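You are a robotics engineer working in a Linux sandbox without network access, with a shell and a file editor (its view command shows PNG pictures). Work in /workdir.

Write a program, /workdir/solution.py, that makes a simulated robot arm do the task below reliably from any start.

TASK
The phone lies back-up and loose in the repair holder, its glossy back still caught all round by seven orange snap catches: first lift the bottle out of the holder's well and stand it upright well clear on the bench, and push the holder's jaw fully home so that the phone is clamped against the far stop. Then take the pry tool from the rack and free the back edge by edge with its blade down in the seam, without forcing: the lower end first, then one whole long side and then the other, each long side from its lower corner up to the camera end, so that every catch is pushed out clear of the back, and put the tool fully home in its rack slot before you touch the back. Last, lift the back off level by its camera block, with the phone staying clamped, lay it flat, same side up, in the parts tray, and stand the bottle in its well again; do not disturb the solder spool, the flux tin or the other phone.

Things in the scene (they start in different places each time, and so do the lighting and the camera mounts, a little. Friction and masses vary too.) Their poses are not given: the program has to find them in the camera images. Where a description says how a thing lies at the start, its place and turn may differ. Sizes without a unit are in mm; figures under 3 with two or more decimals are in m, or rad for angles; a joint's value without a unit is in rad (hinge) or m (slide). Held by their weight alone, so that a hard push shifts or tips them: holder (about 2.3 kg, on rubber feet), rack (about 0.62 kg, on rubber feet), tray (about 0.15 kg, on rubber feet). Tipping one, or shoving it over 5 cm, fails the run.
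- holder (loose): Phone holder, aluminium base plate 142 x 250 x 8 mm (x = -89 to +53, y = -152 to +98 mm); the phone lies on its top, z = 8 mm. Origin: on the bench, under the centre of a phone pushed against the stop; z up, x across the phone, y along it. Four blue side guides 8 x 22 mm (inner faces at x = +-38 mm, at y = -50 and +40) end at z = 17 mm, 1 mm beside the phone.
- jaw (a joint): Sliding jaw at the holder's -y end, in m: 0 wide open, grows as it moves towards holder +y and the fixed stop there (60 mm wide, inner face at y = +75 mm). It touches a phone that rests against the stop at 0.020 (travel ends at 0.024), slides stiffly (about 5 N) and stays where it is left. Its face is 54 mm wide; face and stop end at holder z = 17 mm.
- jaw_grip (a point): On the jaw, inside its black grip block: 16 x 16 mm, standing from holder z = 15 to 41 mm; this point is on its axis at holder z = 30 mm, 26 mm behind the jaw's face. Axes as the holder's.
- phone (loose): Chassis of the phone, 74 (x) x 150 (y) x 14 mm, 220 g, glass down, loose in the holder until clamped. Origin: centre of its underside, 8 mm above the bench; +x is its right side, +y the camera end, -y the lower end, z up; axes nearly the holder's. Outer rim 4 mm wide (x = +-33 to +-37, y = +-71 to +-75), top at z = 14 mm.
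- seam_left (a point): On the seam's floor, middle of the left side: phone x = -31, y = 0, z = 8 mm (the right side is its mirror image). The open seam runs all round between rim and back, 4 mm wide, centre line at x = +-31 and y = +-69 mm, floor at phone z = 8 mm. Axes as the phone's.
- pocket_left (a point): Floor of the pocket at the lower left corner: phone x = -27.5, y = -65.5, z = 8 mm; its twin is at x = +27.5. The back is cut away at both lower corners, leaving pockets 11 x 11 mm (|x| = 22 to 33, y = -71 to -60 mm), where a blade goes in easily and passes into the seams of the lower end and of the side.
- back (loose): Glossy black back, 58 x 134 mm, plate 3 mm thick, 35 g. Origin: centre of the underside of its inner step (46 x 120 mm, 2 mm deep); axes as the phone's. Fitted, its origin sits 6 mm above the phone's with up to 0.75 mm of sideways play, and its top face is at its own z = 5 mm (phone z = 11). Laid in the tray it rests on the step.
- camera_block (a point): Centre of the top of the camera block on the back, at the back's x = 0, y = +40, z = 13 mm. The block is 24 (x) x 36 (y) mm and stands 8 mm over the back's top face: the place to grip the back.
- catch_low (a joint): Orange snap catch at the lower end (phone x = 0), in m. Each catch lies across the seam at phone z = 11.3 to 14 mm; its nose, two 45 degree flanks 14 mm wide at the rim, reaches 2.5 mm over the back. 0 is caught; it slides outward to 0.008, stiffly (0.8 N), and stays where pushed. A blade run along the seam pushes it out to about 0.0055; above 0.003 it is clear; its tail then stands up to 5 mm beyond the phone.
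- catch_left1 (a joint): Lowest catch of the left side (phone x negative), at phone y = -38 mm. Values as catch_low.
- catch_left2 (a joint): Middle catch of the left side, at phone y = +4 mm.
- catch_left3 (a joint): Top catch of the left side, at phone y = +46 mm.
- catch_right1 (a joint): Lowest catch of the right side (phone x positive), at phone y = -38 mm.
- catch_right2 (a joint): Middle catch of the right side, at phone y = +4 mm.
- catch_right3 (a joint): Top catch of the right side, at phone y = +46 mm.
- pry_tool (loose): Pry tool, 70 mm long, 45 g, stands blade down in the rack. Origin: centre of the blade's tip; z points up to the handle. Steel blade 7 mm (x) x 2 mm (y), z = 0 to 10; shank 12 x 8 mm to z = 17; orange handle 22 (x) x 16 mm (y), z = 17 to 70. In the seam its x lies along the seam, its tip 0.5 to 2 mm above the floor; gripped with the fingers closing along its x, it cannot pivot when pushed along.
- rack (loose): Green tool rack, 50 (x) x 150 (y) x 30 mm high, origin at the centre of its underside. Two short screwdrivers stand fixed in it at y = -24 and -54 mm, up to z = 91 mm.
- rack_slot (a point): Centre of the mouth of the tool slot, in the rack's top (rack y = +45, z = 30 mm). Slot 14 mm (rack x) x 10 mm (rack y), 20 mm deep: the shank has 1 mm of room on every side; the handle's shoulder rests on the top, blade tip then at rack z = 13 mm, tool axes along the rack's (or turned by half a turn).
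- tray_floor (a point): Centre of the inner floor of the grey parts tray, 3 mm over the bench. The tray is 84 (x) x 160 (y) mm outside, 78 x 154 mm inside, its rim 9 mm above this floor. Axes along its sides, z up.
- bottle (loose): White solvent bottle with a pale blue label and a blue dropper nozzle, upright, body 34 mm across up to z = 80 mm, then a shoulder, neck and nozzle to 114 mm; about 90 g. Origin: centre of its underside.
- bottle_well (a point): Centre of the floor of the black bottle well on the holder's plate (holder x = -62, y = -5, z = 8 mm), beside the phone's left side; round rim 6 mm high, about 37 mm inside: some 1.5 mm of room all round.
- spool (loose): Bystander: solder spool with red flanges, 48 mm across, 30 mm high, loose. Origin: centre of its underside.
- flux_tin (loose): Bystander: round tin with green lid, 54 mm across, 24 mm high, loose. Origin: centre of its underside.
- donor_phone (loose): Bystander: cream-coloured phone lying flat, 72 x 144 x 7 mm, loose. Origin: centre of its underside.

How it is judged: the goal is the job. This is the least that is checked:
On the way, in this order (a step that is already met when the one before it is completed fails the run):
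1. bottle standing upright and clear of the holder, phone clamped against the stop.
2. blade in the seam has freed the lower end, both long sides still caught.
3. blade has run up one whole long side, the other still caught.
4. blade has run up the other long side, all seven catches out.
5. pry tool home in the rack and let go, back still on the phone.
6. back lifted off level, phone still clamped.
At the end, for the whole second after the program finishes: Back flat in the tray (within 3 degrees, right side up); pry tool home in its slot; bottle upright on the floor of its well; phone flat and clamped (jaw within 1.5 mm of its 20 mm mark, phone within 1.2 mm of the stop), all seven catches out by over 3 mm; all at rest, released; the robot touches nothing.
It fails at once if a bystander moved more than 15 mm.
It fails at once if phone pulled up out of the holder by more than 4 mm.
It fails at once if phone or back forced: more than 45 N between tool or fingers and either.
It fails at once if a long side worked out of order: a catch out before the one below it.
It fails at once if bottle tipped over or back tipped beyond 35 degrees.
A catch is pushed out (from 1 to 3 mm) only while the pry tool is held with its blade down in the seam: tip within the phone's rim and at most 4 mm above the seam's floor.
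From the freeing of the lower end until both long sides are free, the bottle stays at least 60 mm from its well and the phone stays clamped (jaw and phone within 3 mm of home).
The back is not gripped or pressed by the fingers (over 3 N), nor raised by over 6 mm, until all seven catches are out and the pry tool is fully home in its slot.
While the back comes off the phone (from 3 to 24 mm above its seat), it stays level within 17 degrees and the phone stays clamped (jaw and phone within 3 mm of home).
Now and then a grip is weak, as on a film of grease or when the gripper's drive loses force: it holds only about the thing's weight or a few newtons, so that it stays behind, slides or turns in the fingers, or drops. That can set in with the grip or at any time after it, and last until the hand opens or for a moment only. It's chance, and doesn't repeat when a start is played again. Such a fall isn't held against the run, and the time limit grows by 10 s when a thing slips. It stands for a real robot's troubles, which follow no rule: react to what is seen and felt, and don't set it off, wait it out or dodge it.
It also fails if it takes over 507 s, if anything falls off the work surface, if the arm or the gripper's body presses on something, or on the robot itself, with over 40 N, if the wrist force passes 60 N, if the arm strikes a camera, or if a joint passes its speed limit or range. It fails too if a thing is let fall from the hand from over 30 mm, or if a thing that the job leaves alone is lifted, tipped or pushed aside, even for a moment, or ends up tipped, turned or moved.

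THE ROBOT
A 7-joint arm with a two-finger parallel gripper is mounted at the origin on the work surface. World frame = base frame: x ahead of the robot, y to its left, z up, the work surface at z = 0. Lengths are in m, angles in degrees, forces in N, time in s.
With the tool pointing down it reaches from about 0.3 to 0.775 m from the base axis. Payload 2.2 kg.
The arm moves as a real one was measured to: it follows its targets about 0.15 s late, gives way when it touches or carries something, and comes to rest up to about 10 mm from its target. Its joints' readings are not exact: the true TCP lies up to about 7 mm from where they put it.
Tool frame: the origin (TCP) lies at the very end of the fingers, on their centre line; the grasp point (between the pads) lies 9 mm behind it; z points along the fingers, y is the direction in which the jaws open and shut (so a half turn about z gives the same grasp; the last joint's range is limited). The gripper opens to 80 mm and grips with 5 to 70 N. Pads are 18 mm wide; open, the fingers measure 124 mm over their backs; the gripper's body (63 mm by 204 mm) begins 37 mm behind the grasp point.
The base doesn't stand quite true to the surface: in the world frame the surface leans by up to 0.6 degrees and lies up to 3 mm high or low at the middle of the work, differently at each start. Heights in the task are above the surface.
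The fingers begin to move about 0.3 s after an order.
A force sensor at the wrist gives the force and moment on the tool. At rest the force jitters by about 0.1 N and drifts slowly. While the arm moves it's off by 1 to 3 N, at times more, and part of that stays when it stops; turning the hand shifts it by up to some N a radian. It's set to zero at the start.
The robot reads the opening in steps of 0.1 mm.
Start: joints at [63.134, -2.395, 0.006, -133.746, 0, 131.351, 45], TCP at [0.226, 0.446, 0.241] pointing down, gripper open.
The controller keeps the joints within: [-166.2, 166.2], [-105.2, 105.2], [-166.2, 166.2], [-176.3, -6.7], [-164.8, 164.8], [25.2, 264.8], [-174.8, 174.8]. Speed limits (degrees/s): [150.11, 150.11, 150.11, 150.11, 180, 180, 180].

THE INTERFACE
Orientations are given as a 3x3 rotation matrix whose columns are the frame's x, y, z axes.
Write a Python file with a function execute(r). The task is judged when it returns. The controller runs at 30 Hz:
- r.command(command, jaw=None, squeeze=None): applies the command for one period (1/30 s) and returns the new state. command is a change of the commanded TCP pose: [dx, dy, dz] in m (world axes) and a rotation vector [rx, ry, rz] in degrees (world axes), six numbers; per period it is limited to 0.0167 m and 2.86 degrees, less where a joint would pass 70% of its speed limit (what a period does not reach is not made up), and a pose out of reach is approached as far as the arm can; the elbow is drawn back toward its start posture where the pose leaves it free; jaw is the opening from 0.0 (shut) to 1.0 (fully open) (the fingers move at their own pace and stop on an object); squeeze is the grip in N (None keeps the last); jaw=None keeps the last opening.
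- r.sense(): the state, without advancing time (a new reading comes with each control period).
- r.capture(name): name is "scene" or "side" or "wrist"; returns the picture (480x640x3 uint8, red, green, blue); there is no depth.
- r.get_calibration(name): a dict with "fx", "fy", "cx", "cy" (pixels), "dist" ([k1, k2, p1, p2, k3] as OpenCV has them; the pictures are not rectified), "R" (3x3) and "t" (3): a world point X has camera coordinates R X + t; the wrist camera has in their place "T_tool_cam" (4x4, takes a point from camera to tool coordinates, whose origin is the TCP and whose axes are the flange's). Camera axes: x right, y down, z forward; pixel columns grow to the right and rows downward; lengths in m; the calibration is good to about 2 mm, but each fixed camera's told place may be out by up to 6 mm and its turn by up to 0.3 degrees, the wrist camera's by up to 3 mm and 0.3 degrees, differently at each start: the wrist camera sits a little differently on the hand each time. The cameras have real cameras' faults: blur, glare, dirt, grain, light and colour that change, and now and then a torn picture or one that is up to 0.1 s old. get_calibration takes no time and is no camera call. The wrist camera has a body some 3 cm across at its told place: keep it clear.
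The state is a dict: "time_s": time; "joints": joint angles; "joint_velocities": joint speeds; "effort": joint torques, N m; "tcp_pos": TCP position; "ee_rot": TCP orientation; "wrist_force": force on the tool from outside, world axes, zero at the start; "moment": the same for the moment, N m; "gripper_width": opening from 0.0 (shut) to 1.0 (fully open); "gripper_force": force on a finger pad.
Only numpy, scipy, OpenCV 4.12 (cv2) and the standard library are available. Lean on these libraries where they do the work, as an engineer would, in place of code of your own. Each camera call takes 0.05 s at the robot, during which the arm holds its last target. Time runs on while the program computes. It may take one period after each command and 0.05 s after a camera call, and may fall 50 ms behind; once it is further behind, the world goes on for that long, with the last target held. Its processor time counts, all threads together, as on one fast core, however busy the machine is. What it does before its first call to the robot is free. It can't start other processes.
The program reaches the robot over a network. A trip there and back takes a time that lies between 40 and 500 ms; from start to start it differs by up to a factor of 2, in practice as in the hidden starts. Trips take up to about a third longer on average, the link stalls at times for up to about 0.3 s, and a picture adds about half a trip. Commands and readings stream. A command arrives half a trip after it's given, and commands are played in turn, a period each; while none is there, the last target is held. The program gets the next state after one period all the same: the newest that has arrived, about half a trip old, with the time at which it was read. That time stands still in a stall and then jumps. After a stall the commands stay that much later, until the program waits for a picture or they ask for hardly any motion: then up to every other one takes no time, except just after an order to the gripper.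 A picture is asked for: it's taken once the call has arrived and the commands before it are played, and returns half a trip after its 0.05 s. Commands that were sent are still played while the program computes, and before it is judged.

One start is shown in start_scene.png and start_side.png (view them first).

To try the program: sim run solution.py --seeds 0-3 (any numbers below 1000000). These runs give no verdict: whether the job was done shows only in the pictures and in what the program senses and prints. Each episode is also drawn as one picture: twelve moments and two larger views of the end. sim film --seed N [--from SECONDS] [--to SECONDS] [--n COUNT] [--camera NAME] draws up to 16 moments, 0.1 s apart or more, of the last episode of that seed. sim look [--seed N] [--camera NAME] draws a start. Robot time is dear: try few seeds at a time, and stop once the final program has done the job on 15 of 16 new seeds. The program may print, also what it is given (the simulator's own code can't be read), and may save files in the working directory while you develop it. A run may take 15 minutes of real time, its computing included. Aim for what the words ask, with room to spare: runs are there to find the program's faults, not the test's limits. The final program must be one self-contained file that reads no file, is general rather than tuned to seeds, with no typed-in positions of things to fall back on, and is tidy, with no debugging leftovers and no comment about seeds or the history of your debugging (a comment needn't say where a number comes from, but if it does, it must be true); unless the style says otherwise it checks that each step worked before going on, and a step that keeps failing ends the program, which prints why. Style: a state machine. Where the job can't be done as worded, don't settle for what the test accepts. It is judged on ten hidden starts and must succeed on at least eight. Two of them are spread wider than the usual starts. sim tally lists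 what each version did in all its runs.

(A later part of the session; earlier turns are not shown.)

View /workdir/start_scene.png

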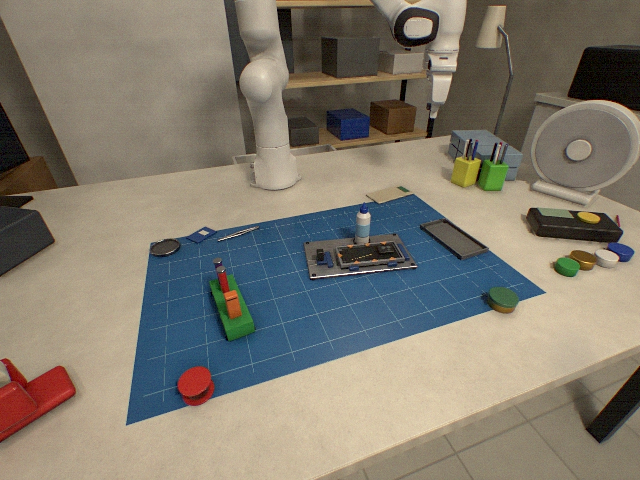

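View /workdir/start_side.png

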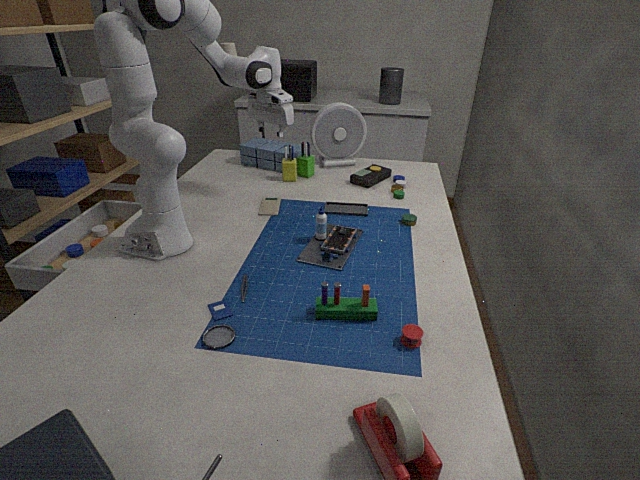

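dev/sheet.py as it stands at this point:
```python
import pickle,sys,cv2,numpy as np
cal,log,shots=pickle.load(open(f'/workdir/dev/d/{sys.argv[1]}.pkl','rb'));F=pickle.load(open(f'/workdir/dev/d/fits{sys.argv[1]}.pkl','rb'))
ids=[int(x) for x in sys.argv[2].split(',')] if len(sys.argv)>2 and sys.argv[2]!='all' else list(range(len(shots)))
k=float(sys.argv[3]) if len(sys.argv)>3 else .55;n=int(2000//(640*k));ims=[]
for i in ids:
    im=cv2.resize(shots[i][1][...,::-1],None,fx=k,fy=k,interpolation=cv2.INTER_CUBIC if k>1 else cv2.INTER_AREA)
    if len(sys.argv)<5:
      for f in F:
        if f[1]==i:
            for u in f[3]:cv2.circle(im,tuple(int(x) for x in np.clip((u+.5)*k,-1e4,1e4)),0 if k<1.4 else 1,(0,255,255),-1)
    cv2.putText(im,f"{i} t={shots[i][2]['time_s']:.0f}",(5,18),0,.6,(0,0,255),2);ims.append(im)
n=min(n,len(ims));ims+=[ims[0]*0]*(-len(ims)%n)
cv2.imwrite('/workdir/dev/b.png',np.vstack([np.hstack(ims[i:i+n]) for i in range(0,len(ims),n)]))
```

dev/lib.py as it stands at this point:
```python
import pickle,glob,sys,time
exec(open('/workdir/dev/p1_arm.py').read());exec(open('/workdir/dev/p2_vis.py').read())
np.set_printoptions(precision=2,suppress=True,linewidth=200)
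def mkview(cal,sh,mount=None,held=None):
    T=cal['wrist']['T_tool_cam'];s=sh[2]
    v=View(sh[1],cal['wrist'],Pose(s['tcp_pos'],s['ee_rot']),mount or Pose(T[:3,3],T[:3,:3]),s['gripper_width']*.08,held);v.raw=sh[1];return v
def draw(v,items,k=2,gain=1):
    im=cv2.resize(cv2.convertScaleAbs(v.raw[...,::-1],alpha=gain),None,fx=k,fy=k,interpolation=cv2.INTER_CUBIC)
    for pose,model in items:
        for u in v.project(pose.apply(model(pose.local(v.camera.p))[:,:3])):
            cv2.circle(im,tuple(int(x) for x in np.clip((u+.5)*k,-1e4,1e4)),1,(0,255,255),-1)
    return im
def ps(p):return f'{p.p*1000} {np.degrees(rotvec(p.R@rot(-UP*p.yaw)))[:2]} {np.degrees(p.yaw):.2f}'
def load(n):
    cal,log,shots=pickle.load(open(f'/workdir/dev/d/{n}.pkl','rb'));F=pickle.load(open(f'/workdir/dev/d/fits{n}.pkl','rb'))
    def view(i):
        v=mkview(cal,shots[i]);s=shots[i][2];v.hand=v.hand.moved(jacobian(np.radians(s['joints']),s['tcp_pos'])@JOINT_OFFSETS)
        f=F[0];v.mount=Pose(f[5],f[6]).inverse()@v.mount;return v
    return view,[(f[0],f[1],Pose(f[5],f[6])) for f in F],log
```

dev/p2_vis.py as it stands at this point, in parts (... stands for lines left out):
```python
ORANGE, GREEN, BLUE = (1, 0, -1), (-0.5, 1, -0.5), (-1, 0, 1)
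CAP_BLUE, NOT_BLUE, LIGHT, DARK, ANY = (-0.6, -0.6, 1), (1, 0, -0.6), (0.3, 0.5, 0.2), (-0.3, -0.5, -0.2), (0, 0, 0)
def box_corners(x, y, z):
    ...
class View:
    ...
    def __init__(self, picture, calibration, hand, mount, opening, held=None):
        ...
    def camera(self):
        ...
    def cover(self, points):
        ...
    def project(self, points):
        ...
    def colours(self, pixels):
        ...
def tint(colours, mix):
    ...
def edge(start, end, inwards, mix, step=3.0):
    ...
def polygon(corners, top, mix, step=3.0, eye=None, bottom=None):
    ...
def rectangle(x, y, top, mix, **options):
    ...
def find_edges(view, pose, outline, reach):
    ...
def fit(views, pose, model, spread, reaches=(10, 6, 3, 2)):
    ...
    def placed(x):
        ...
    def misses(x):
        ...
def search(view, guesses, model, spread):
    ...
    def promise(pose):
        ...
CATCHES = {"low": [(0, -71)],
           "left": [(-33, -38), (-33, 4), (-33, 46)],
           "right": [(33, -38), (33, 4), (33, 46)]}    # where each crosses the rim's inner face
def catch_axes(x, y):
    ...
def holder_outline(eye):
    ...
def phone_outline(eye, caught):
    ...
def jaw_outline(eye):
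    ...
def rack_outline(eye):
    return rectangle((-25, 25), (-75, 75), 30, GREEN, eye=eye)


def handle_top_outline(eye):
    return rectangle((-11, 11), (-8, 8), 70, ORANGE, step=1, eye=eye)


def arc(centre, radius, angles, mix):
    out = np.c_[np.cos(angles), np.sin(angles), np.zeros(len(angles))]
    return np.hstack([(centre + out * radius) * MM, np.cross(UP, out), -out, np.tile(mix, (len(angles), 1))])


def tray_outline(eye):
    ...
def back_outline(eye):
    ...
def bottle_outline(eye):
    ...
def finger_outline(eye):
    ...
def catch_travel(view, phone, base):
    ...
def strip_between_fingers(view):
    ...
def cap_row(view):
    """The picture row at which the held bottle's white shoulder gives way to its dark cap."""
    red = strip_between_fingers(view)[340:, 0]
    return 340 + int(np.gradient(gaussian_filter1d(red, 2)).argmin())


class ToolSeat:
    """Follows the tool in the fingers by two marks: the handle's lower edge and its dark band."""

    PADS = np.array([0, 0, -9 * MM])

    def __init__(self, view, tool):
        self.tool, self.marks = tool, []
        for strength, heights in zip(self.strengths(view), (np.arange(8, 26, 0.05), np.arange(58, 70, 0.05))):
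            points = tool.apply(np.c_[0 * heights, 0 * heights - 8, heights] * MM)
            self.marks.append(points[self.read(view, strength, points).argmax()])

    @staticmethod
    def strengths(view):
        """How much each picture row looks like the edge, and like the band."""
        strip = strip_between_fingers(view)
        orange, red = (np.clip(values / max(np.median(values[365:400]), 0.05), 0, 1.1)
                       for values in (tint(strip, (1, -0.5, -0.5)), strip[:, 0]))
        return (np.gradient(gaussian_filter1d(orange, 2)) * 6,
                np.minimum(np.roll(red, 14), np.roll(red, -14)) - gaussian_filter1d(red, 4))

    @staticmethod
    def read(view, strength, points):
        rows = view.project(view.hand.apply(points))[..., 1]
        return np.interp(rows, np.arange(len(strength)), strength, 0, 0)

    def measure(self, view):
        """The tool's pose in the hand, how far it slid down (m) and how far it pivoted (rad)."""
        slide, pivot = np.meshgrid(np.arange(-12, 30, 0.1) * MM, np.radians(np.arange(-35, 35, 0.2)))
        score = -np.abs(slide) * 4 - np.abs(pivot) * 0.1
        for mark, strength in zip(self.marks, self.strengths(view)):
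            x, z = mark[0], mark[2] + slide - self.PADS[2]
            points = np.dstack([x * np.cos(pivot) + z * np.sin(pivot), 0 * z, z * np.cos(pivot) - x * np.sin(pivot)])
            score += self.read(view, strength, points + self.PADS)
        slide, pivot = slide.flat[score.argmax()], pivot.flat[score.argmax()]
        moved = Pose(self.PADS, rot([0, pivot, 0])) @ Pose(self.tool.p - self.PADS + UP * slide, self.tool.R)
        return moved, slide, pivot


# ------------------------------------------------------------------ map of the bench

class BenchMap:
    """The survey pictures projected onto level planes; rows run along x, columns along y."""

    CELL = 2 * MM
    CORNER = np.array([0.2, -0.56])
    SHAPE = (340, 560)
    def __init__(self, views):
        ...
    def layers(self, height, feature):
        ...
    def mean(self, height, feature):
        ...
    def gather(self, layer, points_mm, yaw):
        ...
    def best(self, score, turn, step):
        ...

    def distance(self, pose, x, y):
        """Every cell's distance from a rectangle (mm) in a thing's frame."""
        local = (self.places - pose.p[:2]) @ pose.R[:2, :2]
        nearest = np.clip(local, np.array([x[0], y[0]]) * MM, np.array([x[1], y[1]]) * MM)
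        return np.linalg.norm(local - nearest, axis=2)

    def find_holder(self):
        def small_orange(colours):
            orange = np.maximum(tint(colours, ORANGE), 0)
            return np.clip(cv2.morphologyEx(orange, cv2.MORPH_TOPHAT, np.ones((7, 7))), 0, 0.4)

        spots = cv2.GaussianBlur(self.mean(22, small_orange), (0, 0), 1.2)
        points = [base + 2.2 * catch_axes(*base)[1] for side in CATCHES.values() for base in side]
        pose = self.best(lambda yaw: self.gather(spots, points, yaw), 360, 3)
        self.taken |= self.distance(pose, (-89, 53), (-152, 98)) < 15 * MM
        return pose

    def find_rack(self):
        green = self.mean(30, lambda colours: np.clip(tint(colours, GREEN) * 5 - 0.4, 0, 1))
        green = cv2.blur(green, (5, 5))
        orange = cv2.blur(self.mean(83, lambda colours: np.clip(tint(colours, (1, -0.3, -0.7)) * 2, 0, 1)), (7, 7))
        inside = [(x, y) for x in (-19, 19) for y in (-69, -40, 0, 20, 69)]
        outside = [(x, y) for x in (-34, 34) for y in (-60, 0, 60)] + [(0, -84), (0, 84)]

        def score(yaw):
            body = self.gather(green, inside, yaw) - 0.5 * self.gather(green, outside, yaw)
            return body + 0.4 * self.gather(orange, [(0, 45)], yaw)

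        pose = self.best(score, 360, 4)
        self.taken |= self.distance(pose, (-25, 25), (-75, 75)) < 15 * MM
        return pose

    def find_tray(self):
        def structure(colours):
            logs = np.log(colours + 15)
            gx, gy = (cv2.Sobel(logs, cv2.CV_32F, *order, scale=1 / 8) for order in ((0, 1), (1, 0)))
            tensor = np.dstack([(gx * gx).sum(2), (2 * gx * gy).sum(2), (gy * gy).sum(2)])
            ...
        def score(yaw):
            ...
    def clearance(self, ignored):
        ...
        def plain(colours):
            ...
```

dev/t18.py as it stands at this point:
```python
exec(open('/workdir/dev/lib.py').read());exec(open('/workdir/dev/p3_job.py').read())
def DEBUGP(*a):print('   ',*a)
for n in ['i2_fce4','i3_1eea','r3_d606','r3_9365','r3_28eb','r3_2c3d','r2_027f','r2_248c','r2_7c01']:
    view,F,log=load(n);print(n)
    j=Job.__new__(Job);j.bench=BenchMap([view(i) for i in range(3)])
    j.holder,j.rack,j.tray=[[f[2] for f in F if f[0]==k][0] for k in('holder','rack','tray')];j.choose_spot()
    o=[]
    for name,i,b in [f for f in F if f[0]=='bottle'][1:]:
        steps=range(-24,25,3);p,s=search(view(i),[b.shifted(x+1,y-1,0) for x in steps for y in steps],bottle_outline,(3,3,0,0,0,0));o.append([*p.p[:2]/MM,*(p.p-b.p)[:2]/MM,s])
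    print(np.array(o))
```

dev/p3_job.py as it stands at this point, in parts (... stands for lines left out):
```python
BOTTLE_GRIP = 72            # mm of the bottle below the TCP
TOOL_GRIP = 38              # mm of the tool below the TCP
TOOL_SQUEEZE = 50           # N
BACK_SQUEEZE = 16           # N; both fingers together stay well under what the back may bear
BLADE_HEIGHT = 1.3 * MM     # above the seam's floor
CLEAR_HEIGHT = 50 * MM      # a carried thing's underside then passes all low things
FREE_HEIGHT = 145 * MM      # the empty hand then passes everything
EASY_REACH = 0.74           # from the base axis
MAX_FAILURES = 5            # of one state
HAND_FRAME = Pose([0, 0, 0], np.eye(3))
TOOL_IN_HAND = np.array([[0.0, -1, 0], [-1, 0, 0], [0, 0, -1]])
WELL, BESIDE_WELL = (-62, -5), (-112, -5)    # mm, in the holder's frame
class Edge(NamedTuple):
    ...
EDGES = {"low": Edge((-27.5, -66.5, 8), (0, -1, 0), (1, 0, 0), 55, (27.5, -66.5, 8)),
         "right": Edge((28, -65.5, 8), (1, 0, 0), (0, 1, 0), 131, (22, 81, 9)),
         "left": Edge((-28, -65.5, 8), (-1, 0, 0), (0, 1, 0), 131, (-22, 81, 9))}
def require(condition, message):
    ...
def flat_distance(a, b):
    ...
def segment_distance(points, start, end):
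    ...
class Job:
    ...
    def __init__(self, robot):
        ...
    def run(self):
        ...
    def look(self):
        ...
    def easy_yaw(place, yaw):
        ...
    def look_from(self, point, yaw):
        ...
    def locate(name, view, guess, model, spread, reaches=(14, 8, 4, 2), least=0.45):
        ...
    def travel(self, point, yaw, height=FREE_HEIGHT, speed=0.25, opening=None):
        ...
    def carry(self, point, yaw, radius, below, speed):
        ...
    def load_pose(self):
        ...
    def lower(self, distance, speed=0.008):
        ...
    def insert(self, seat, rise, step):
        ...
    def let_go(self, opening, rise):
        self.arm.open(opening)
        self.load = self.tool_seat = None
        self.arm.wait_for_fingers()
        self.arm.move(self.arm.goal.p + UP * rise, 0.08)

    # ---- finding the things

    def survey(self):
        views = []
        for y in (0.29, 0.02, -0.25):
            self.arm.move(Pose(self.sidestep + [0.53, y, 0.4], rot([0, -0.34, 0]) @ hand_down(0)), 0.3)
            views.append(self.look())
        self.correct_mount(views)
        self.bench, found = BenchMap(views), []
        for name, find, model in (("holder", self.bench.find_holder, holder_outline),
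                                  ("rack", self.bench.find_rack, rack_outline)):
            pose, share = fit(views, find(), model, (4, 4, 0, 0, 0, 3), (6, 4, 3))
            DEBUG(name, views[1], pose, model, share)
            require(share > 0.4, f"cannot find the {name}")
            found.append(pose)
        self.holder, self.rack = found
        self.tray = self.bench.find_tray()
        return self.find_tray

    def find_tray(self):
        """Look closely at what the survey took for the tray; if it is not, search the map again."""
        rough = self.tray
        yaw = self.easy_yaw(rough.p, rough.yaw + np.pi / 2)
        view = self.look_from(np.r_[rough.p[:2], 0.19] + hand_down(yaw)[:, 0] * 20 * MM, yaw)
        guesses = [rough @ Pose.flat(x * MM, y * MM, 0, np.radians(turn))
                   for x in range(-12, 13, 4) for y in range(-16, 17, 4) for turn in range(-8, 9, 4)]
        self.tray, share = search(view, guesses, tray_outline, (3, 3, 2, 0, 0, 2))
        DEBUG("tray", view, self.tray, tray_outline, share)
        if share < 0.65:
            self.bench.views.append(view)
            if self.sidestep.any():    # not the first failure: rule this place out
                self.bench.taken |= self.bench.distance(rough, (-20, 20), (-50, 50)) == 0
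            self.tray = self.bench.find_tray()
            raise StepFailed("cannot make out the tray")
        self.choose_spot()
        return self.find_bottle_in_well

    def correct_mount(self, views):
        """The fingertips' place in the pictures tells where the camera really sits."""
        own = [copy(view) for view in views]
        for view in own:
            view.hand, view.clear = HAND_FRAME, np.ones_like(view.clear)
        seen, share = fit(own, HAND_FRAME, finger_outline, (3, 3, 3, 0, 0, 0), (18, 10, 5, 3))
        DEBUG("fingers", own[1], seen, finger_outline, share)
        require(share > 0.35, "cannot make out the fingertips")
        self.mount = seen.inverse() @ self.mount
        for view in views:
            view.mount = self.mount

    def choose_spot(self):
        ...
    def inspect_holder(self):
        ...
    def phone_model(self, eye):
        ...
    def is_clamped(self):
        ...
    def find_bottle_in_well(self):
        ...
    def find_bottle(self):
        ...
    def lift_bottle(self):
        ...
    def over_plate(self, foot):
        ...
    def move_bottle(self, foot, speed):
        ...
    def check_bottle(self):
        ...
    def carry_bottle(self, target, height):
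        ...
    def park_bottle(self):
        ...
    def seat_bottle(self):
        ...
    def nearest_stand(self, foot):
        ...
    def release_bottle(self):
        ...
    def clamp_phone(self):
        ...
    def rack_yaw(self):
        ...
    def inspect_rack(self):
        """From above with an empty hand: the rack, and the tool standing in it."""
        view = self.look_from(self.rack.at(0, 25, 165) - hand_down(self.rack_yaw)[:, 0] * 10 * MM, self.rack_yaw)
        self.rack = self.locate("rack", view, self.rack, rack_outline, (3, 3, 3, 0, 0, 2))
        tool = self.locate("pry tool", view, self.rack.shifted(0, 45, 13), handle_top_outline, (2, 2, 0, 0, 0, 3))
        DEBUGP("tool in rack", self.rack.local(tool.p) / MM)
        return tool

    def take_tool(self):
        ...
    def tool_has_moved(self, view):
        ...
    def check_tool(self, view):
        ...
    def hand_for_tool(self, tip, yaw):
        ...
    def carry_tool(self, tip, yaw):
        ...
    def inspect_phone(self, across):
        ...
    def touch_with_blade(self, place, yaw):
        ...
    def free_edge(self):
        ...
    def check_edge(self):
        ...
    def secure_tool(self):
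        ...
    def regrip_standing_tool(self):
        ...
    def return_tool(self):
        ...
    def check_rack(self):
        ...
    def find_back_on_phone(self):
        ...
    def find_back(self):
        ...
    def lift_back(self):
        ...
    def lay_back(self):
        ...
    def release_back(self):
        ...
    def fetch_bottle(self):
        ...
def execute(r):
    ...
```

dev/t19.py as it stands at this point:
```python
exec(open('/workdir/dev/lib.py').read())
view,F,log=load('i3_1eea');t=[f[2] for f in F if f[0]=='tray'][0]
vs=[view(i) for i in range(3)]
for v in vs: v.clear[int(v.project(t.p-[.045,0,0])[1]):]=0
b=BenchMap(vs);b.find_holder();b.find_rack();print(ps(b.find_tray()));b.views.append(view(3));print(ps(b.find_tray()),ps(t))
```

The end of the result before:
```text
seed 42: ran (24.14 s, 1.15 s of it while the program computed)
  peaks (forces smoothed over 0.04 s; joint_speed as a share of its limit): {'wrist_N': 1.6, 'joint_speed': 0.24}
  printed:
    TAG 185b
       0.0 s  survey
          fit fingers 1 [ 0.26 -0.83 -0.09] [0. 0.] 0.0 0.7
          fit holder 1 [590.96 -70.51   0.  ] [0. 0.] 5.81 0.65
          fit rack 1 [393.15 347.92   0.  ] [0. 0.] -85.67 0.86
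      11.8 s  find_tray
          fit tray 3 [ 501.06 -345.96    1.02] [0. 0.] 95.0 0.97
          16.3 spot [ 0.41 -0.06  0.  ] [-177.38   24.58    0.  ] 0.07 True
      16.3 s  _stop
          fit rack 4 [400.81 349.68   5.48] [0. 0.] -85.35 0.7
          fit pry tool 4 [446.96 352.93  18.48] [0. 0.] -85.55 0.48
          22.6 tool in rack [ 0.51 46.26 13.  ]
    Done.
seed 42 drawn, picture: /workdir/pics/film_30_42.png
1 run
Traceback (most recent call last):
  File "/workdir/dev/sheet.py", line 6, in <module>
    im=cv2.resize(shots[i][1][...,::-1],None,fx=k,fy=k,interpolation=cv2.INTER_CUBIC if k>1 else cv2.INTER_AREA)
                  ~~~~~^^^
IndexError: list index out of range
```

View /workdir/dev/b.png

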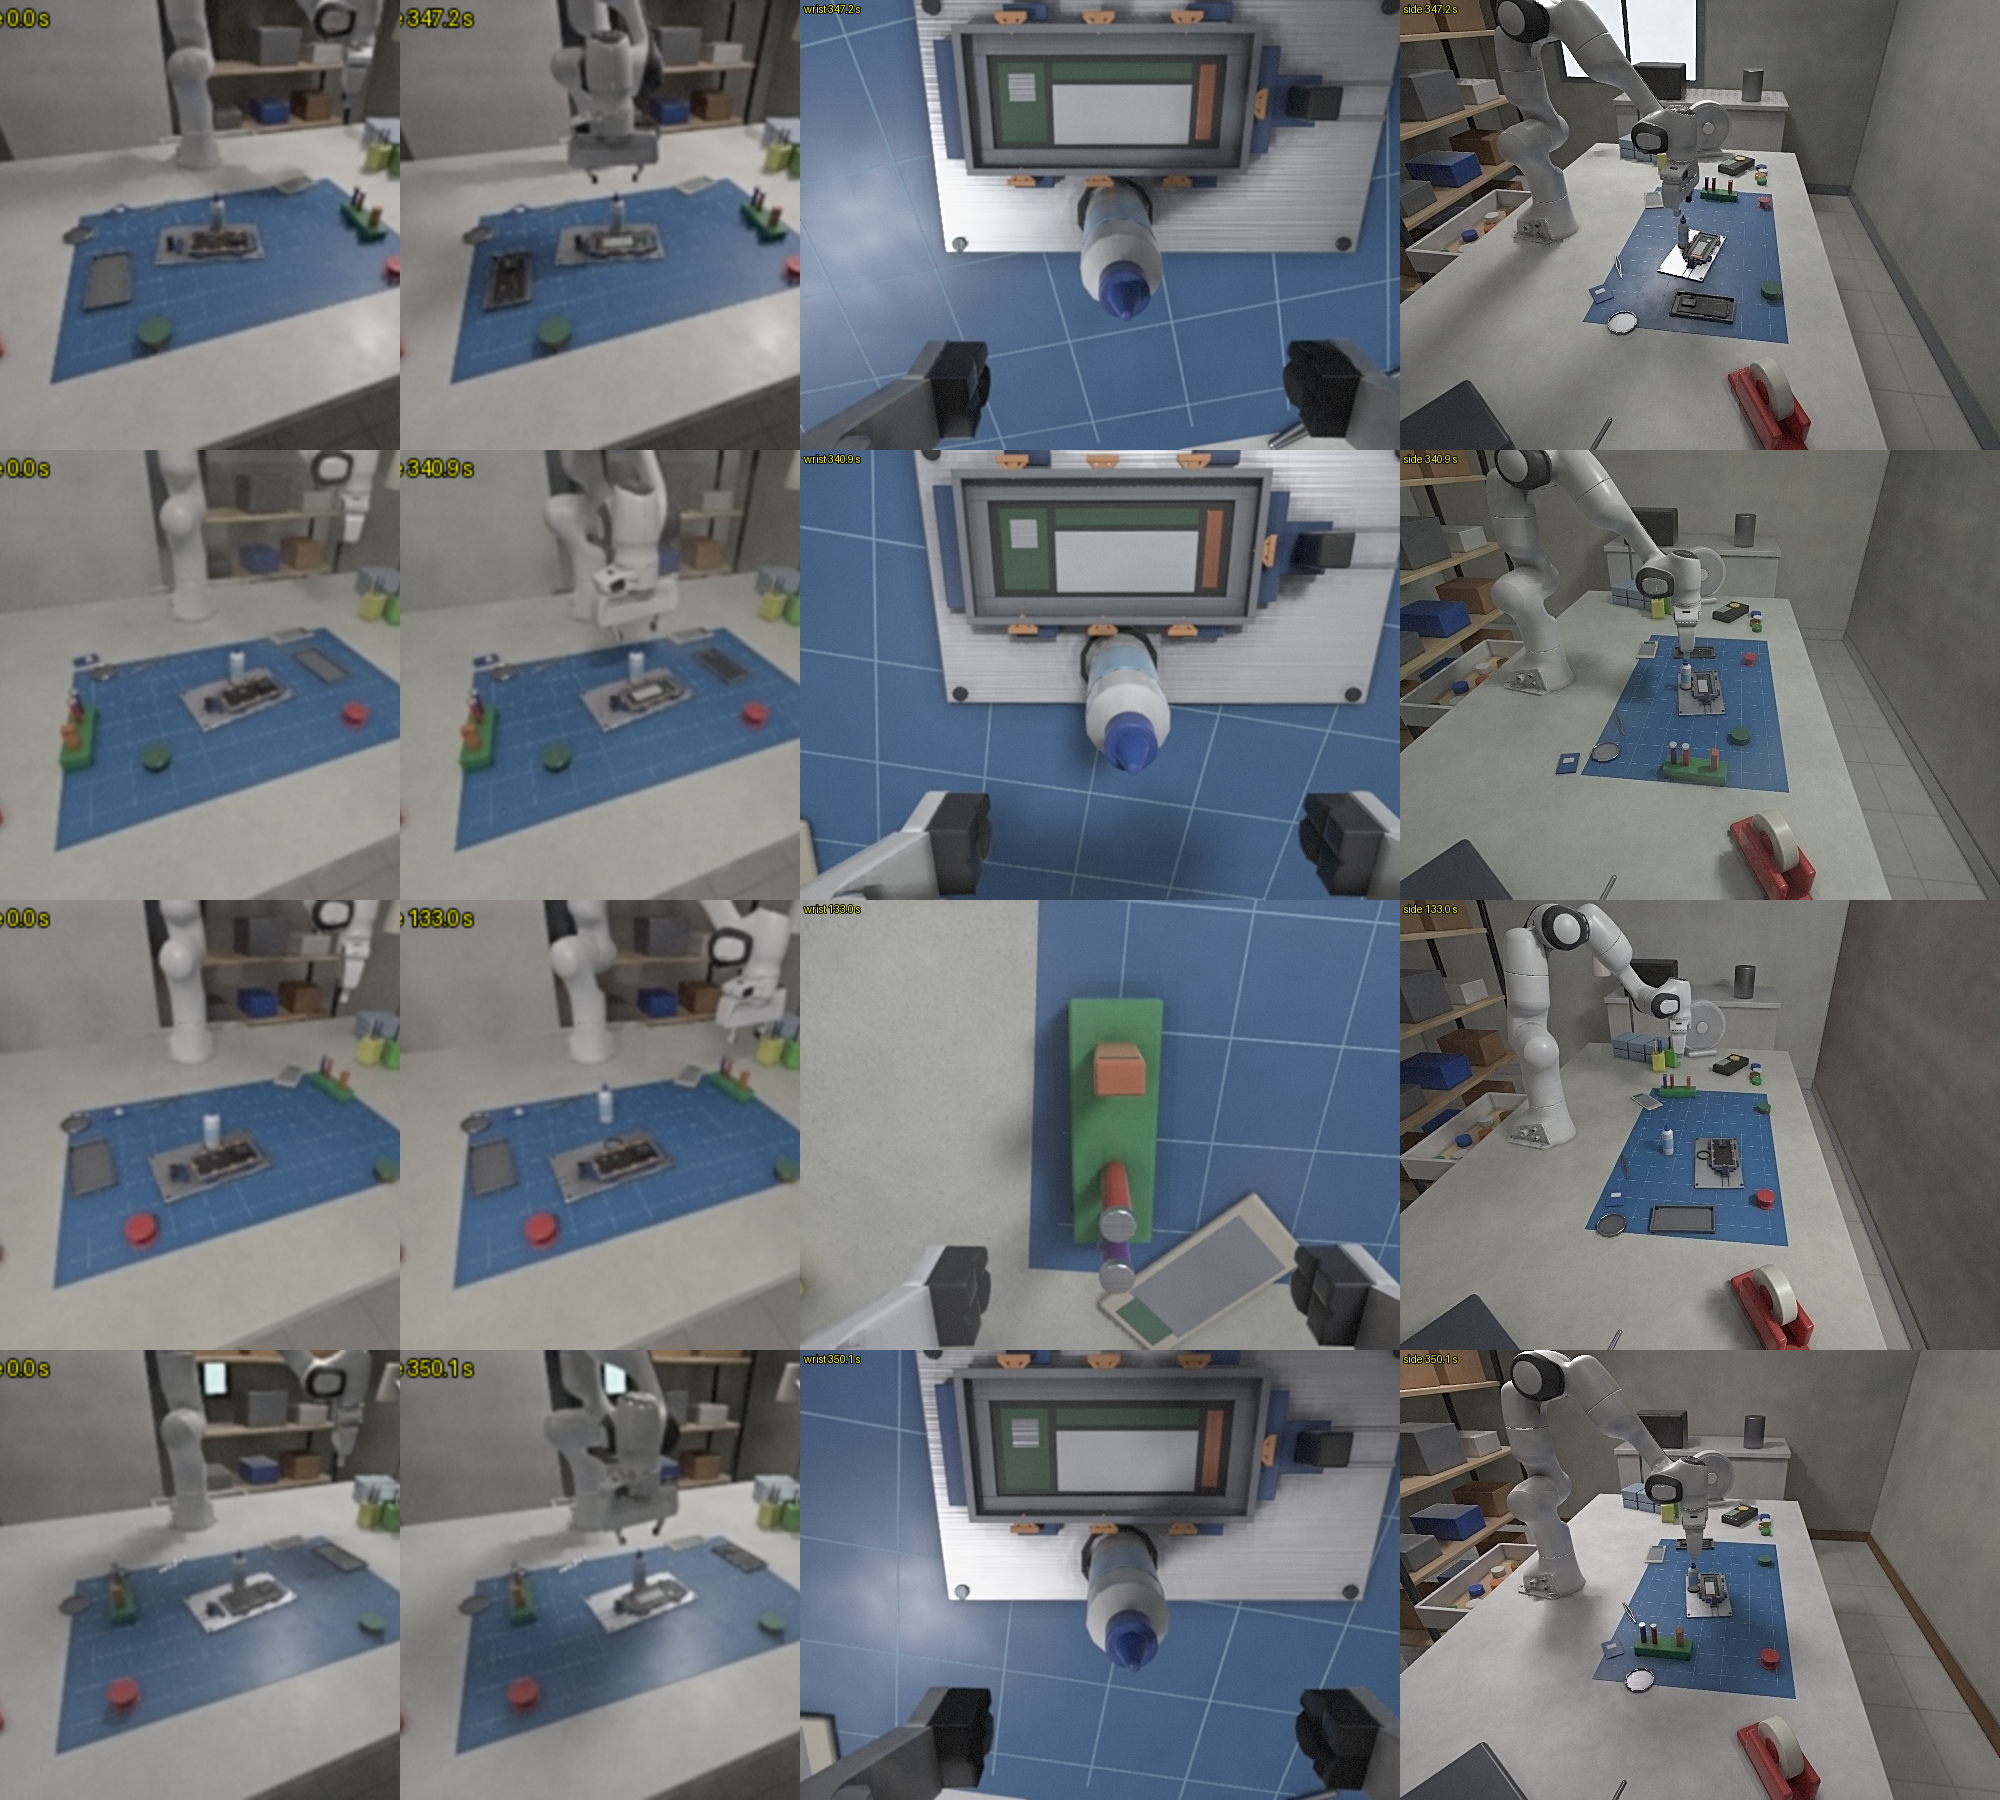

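```bash
cd /workdir; python3 dev/sheet.py s1_185b 0,1,2,3,4 1; grep -h "fit rack" dev/r2.txt dev/r3.txt dev/i2.txt dev/i3.txt | awk '{print $3,$(NF)}' | tr '\n' ';'; echo; grep -h "fit pry" dev/r[23].txt dev/i[123].txt | awk '{print $(NF)}' | tr '\n' ' '; echo;  grep -h "fit holder" dev/r[23].txt dev/i[23].txt | awk '{print $3,$(NF)}' | tr '\n' ';'
```

View /workdir/dev/b.png

```text
1 0.97;9 0.98;1 0.95;11 0.97;23 1.0;25 0.97;1 0.93;9 0.99;24 1.0;26 0.98;1 0.95;10 0.96;25 1.0;27 0.97;1 0.87;10 0.98;24 1.0;26 0.98;1 0.81;10 0.99;11 0.97;27 1.0;29 0.97;1 0.78;10 0.97;11 0.99;12 0.99;26 1.0;28 0.99;1 1.0;10 0.96;24 1.0;26 0.97;1 0.79;13 0.96;32 1.0;34 0.98;1 0.82;14 0.96;28 1.0;30 0.99;
1.0 1.0 0.98 1.0 0.98 1.0 1.0 1.0 1.0 1.0 1.0 1.0 1.0 1.0 1.0 0.98 1.0 0.96 0.96 0.83 0.83 0.87 0.83 0.93 0.76 1.0 1.0 
1 0.94;3 0.91;7 0.95;8 0.97;12 0.77;14 0.59;15 0.6;18 0.6;22 0.61;26 0.61;30 0.61;1 0.84;3 0.89;8 0.94;10 0.96;14 0.88;16 0.71;17 0.73;19 0.75;20 0.75;22 0.65;27 0.88;29 0.88;1 0.94;3 0.89;7 0.93;8 0.96;12 0.82;15 0.69;16 0.74;18 0.74;19 0.74;21 0.61;27 0.88;30 0.88;1 0.94;3 0.9;7 0.96;9 0.97;13 0.81;16 0.7;17 0.71;20 0.72;21 0.73;23 0.76;28 0.88;30 0.89;1 0.91;4 0.93;8 0.98;9 0.98;27 0.99;31 0.97;1 0.99;3 0.9;7 0.95;8 0.96;31 0.98;33 0.95;1 0.96;3 0.94;7 1.0;9 0.99;30 0.99;34 0.99;1 0.72;3 0.94;7 1.0;9 0.89;27 1.0;30 0.99;1 0.97;5 0.95;10 1.0;12 1.0;35 1.0;37 1.0;1 0.92;7 0.95;11 0.99;13 0.99;31 1.0;34 1.0;
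```

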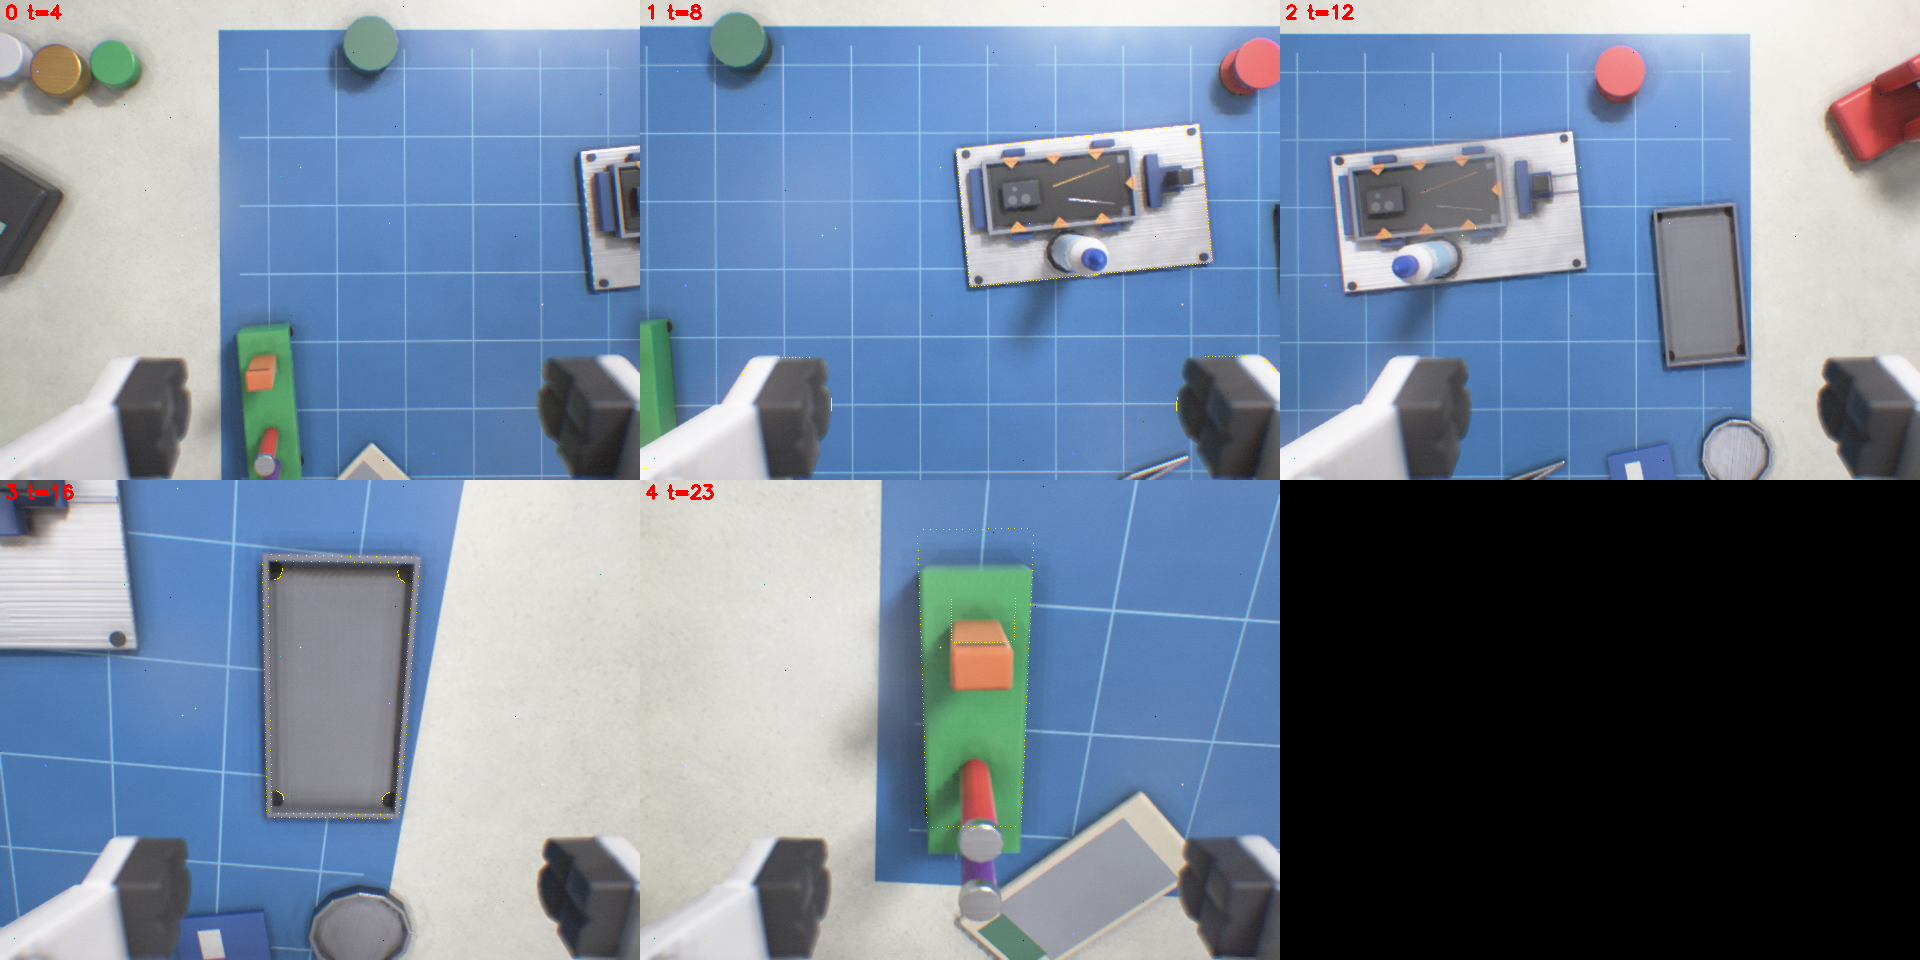

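```bash
cd /workdir; python3 - <<'E'
def sub(s,a,b,n=1):
    assert s.count(a)==n,(a,s.count(a));return s.replace(a,b)
s=open('dev/p2_vis.py').read()
s=sub(s,'''        pose = self.best(lambda yaw: self.gather(spots, points, yaw), 360, 3)
        self.taken |= self.distance(pose, (-89, 53), (-152, 98)) < 15 * MM
        return pose
''','''        return self.best(lambda yaw: self.gather(spots, points, yaw), 360, 3)
''')
s=sub(s,'''        pose = self.best(score, 360, 4)
        self.taken |= self.distance(pose, (-25, 25), (-75, 75)) < 15 * MM
        return pose
''','''        return self.best(score, 360, 4)
''')
s=sub(s,'''    def find_holder(self):''','''    def rule_out(self, pose, x, y):
        """No further thing is sought on or next to this rectangle."""
        self.taken |= self.distance(pose, x, y) < 15 * MM

    def find_holder(self):''')
s=sub(s,'''def arc(centre''','''def rack_with_tool_outline(eye):
    slot = np.array([0, 45, 13]) * MM
    handle = handle_top_outline(eye - slot)[::2]
    handle[:, :3] += slot
    return np.vstack([rack_outline(eye), handle])


def arc(centre''')
s=sub(s,"CORNER = np.array([0.2, -0.56])","CORNER = np.array([0.18, -0.56])")
open('dev/p2_vis.py','w').write(s)
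s=open('dev/p3_job.py').read()
a=s.index("    def survey(self)");b=s.index("    def correct_mount")
s=s[:a]+'''    def survey(self):
        views = []
        for y in (0.29, 0.02, -0.25):
            self.arm.move(Pose(self.sidestep + [0.515, y, 0.45], rot([0, -0.34, 0]) @ hand_down(0)), 0.3)
            views.append(self.look())
        self.correct_mount(views)
        self.bench = BenchMap(views)
        rough = self.bench.find_holder()
        reverse = rough @ Pose.flat(0, 8 * MM, 0, np.pi)    # six of the seven catches match this way too
        fits = [fit(views, guess, holder_outline, (4, 4, 0, 0, 0, 3), (6, 4, 3)) for guess in (rough, reverse)]
        self.holder, share = max(fits, key=lambda result: result[1])
        DEBUG("holder", views[1], self.holder, holder_outline, share)
        require(share > 0.4, "cannot find the holder")
        self.bench.rule_out(self.holder, (-89, 53), (-152, 98))
        return self.find_rack

    def identify(self, name, rough, model):
        """Look closely at a find of the map; a look that does not confirm it goes into the map."""
        yaw = self.easy_yaw(rough.p, rough.yaw + np.pi / 2)
        view = self.look_from(np.r_[rough.p[:2], 0.2] + hand_down(yaw)[:, 0] * 20 * MM, yaw)
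        guesses = [rough @ Pose.flat(x * MM, y * MM, 0, np.radians(half + turn))
                   for x in range(-12, 13, 4) for y in range(-32, 33, 4)
                   for turn in range(-8, 9, 4) for half in (0, 180)]
        pose, share = search(view, guesses, model, (3, 3, 2, 0, 0, 2))
        DEBUG(name, view, pose, model, share)
        if share < 0.68:
            self.bench.views.append(view)
            if self.sidestep.any():    # not the first failure
                self.bench.rule_out(rough, (-5, 5), (-30, 30))
            raise StepFailed(f"cannot make out the {name}")
        return pose

    def find_rack(self):
        self.rack = self.identify("rack", self.bench.find_rack(), rack_with_tool_outline)
        self.bench.rule_out(self.rack, (-25, 25), (-75, 75))
        return self.find_tray

    def find_tray(self):
        self.tray = self.identify("tray", self.bench.find_tray(), tray_outline)
        self.choose_spot()
        return self.find_bottle_in_well

'''+s[b:]
s=sub(s,'''rack_outline, (3, 3, 3, 0, 0, 2))
        tool = self.locate("pry tool", view, self.rack.shifted(0, 45, 13), handle_top_outline, (2, 2, 0, 0, 0, 3))
''','''rack_outline, (3, 3, 3, 0, 0, 2), least=0.6)
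        tool = self.locate("pry tool", view, self.rack.shifted(0, 45, 13), handle_top_outline,
                           (2, 2, 0, 0, 0, 3), least=0.55)
''')
open('dev/p3_job.py','w').write(s)
E
cat > dev/t20.py <<'E'
exec(open('/workdir/dev/lib.py').read())
for n in ['s1_185b','i1_fce4','i3_1eea','r3_d606','r3_9365','r3_28eb','r3_2c3d','r2_027f','r2_248c','r2_7c01']:
    view,F,log=load(n);_,i,r=[f for f in F if f[0]=='rack'][1];v=view(i);t0=time.time()
    rough=r@Pose.flat(.005,.011,-r.p[2],np.pi+.03)
    g=[rough @ Pose.flat(x * MM, y * MM, 0, np.radians(half + turn)) for x in range(-12, 13, 4) for y in range(-32, 33, 4) for turn in range(-8, 9, 4) for half in (0, 180)]
    p,s=search(v,g,rack_with_tool_outline,(3,3,2,0,0,2));print(n,r.local(p.p)/MM,round(np.degrees(p.yaw-r.yaw),1),round(s,2),round(time.time()-t0,1))
E
python3 dev/t20.py
(cat dev/p1_arm.py dev/p2_vis.py dev/p3_job.py; echo "_NAME='s2'"; cat dev/rec.py dev/dbg.py; cat <<'E'
def _stop(self):
    self.inspect_holder();self.inspect_rack()
Job.find_bottle_in_well=_stop
E
) > dev/run_s.py; sim run dev/run_s.py --seeds 42,24,23,44,45,46 > dev/s2.txt 2>&1; grep -v -E "s  [a-z_]+$|peaks|printed|drawn|Done" dev/s2.txt
```

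```text
s1_185b [  0.   -16.65   0.23] -0.0 0.95 0.8
i1_fce4 [ 0.   -0.07  0.93] -0.1 0.92 0.8
i3_1eea [ 0.01  0.1  -0.11] -0.0 0.91 0.8
r3_d606 [-0.02 -0.02  0.04] 0.0 0.93 0.7
r3_9365 [-0.03  0.05 -0.09] 0.1 0.88 0.7
r3_28eb [-0.03  0.07 -0.14] 0.1 0.96 0.7
r3_2c3d [-0.03  0.03 -0.06] 0.0 0.98 0.7
r2_027f [-0.02  0.06 -0.06] 0.0 0.9 0.7
r2_248c [-0.    0.06 -0.19] 0.0 0.96 0.7
r2_7c01 [-0.    0.06  0.02] -0.0 0.97 0.7
seed 42: ran (38.68 s, 2.55 s of it while the program computed)
    TAG 185b
          fit fingers 1 [ 0.3  -0.83 -0.11] [0. 0.] 0.0 0.7
          fit holder 1 [591.31 -70.8    0.  ] [0. 0.] 5.8 0.77
          fit rack 3 [384.66 348.33   6.52] [0. 0.] -85.4 0.97
          fit tray 4 [ 501.02 -345.96    1.04] [0. 0.] 95.0 0.98
          24.9 spot [ 0.41 -0.07  0.  ] [-177.9   22.9    0. ] 0.07 True
          fit holder 6 [591.4  -69.17   2.31] [0. 0.] 5.97 0.95
          fit phone 6 [590.55 -70.57  10.31] [0. 0.] 6.04 0.88
          fit jaw 6 [ 600.84 -158.86    2.31] [0. 0.] 5.97 0.85
          32.1 phone [-1.  -1.3  8. ] jaw -90.18
          fit rack 7 [384.43 348.36   6.13] [0. 0.] -85.33 0.98
          fit pry tool 7 [429.09 351.89  19.13] [0. 0.] -84.87 1.0
          37.1 tool in rack [ 0.12 44.8  13.  ]
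seed 24: ran (34.08 s, 2.42 s of it while the program computed)
    TAG fce4
          fit fingers 1 [ 3.06 -1.86  0.88] [0. 0.] 0.0 0.7
          fit holder 1 [480.17 -79.74   0.  ] [0. 0.] 0.28 0.98
          fit rack 3 [518.28 162.15   3.65] [0. 0.] -87.44 0.94
          fit tray 4 [ 567.61 -356.18   -1.83] [0. 0.] -97.4 0.99
          22.3 spot [ 0.33 -0.09  0.  ] [-152.22   -9.51    0.  ] 0.04 True
          fit holder 6 [480.15 -79.09   0.09] [0. 0.] 0.4 0.95
          fit phone 6 [479.84 -82.68   8.09] [0. 0.] 0.37 0.84
          fit jaw 6 [ 481.36 -173.38    0.09] [0. 0.] 0.4 0.61
          28.7 phone [-0.34 -3.58  8.  ] jaw -94.29
          fit rack 7 [518.23 162.14   3.06] [0. 0.] -87.4 0.99
          fit pry tool 7 [562.64 163.67  16.06] [0. 0.] -87.1 0.78
          32.5 tool in rack [ 0.49 44.43 13.  ]
seed 23: ran (35.55 s, 2.71 s of it while the program computed)
    TAG d606
          fit fingers 1 [ 0.34  0.63 -2.43] [0. 0.] 0.0 0.68
          fit holder 1 [516.38 144.6    0.  ] [0. 0.] -11.11 0.76
          fit rack 3 [ 588.94 -308.37    6.02] [0. 0.] -98.24 0.96
          fit tray 4 [448.75 380.41   1.2 ] [0. 0.] -82.36 1.0
          22.6 spot [0.34 0.13 0.  ] [-165.95  -49.51    0.  ] 0.07 True
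          fit holder 6 [517.52 144.47   2.59] [0. 0.] -11.06 0.88
          fit phone 6 [516.63 143.48  10.59] [0. 0.] -11.41 0.78
          fit jaw 6 [499.9   56.54   2.59] [0. 0.] -11.06 0.76
          29.3 phone [-0.68 -1.14  8.  ] jaw -89.67
          fit rack 7 [ 589.13 -308.35    5.97] [0. 0.] -98.26 0.96
          fit pry tool 7 [ 633.56 -314.49   18.97] [0. 0.] -98.08 1.0
          34.0 tool in rack [-0.31 44.85 13.  ]
seed 44: ran (38.17 s, 2.68 s of it while the program computed)
    TAG a8d9
          fit fingers 1 [ 0.94 -1.51 -2.22] [0. 0.] 0.0 0.72
          fit holder 1 [558.69  -9.42   0.  ] [0. 0.] 13.44 0.98
          fit rack 4 [ 490.08 -284.86    0.81] [0. 0.] -95.31 0.95
          fit tray 5 [577.07 229.44  -2.44] [0. 0.] -94.92 0.99
          23.9 spot [ 0.41 -0.05  0.  ] [-152.57   -7.31    0.  ] 0.04 True
          fit holder 8 [560.72  -9.52  -0.53] [0. 0.] 13.39 0.94
          fit phone 8 [560.35 -10.37   7.47] [0. 0.] 13.29 0.94
          fit jaw 8 [581.04 -94.    -0.53] [0. 0.] 13.39 0.73
          31.4 phone [-0.56 -0.75  8.  ] jaw -86.89
          fit rack 10 [ 490.24 -284.97    1.08] [0. 0.] -95.39 0.96
          fit pry tool 10 [ 535.31 -288.51   14.08] [0. 0.] -95.79 1.0
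          36.6 tool in rack [-0.72 45.2  13.  ]
seed 45: ran (39.03 s, 2.42 s of it while the program computed)
    TAG 77e0
          fit fingers 1 [-0.67  0.21  0.78] [0. 0.] 0.0 0.94
          fit holder 1 [610.69 -23.33   0.  ] [0. 0.] 8.94 0.93
          fit rack 3 [583.14 175.76   2.33] [0. 0.] -97.51 0.95
          fit tray 5 [ 539.07 -350.82    2.53] [0. 0.] 93.53 0.99
          24.6 spot [ 0.43 -0.03  0.  ] [-175.58   20.88    0.  ] 0.07 True
          fit holder 6 [611.16 -22.41   2.18] [0. 0.] 8.83 0.95
          fit phone 6 [611.14 -24.21  10.18] [0. 0.] 9.01 0.92
          fit jaw 6 [ 625.13 -108.65    2.18] [0. 0.] 8.83 0.52
          30.8 phone [-0.29 -1.77  8.  ] jaw -87.36
          fit rack 9 [583.   175.85   2.38] [0. 0.] -97.58 0.99
          fit pry tool 9 [628.26 170.16  15.38] [0. 0.] -97.51 1.0
          37.4 tool in rack [-0.34 45.62 13.  ]
seed 46: ran (39.41 s, 2.68 s of it while the program computed)
    TAG 074e
          fit fingers 1 [2.45 0.17 0.07] [0. 0.] 0.0 0.91
          fit holder 1 [552.3  -61.79   0.  ] [0. 0.] 3.51 0.87
          fit rack 4 [448.93 159.76  -2.38] [0. 0.] -94.0 0.96
          fit tray 5 [ 478.85 -341.56    1.87] [0. 0.] -87.44 1.0
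          25.1 spot [ 0.38 -0.06  0.  ] [-173.74   14.45    0.  ] 0.06 True
          fit holder 8 [551.6  -61.53   0.54] [0. 0.] 3.58 0.95
          fit phone 8 [552.01 -66.65   8.54] [0. 0.] 3.74 0.91
          fit jaw 8 [ 557.97 -154.98    0.54] [0. 0.] 3.58 0.61
          33.8 phone [ 0.09 -5.13  8.  ] jaw -93.66
          fit rack 9 [449.12 159.74  -2.14] [0. 0.] -94.06 0.98
          fit pry tool 9 [493.62 156.9   10.86] [0. 0.] -93.68 0.98
          37.8 tool in rack [-0.31 44.59 13.  ]
6 run
```

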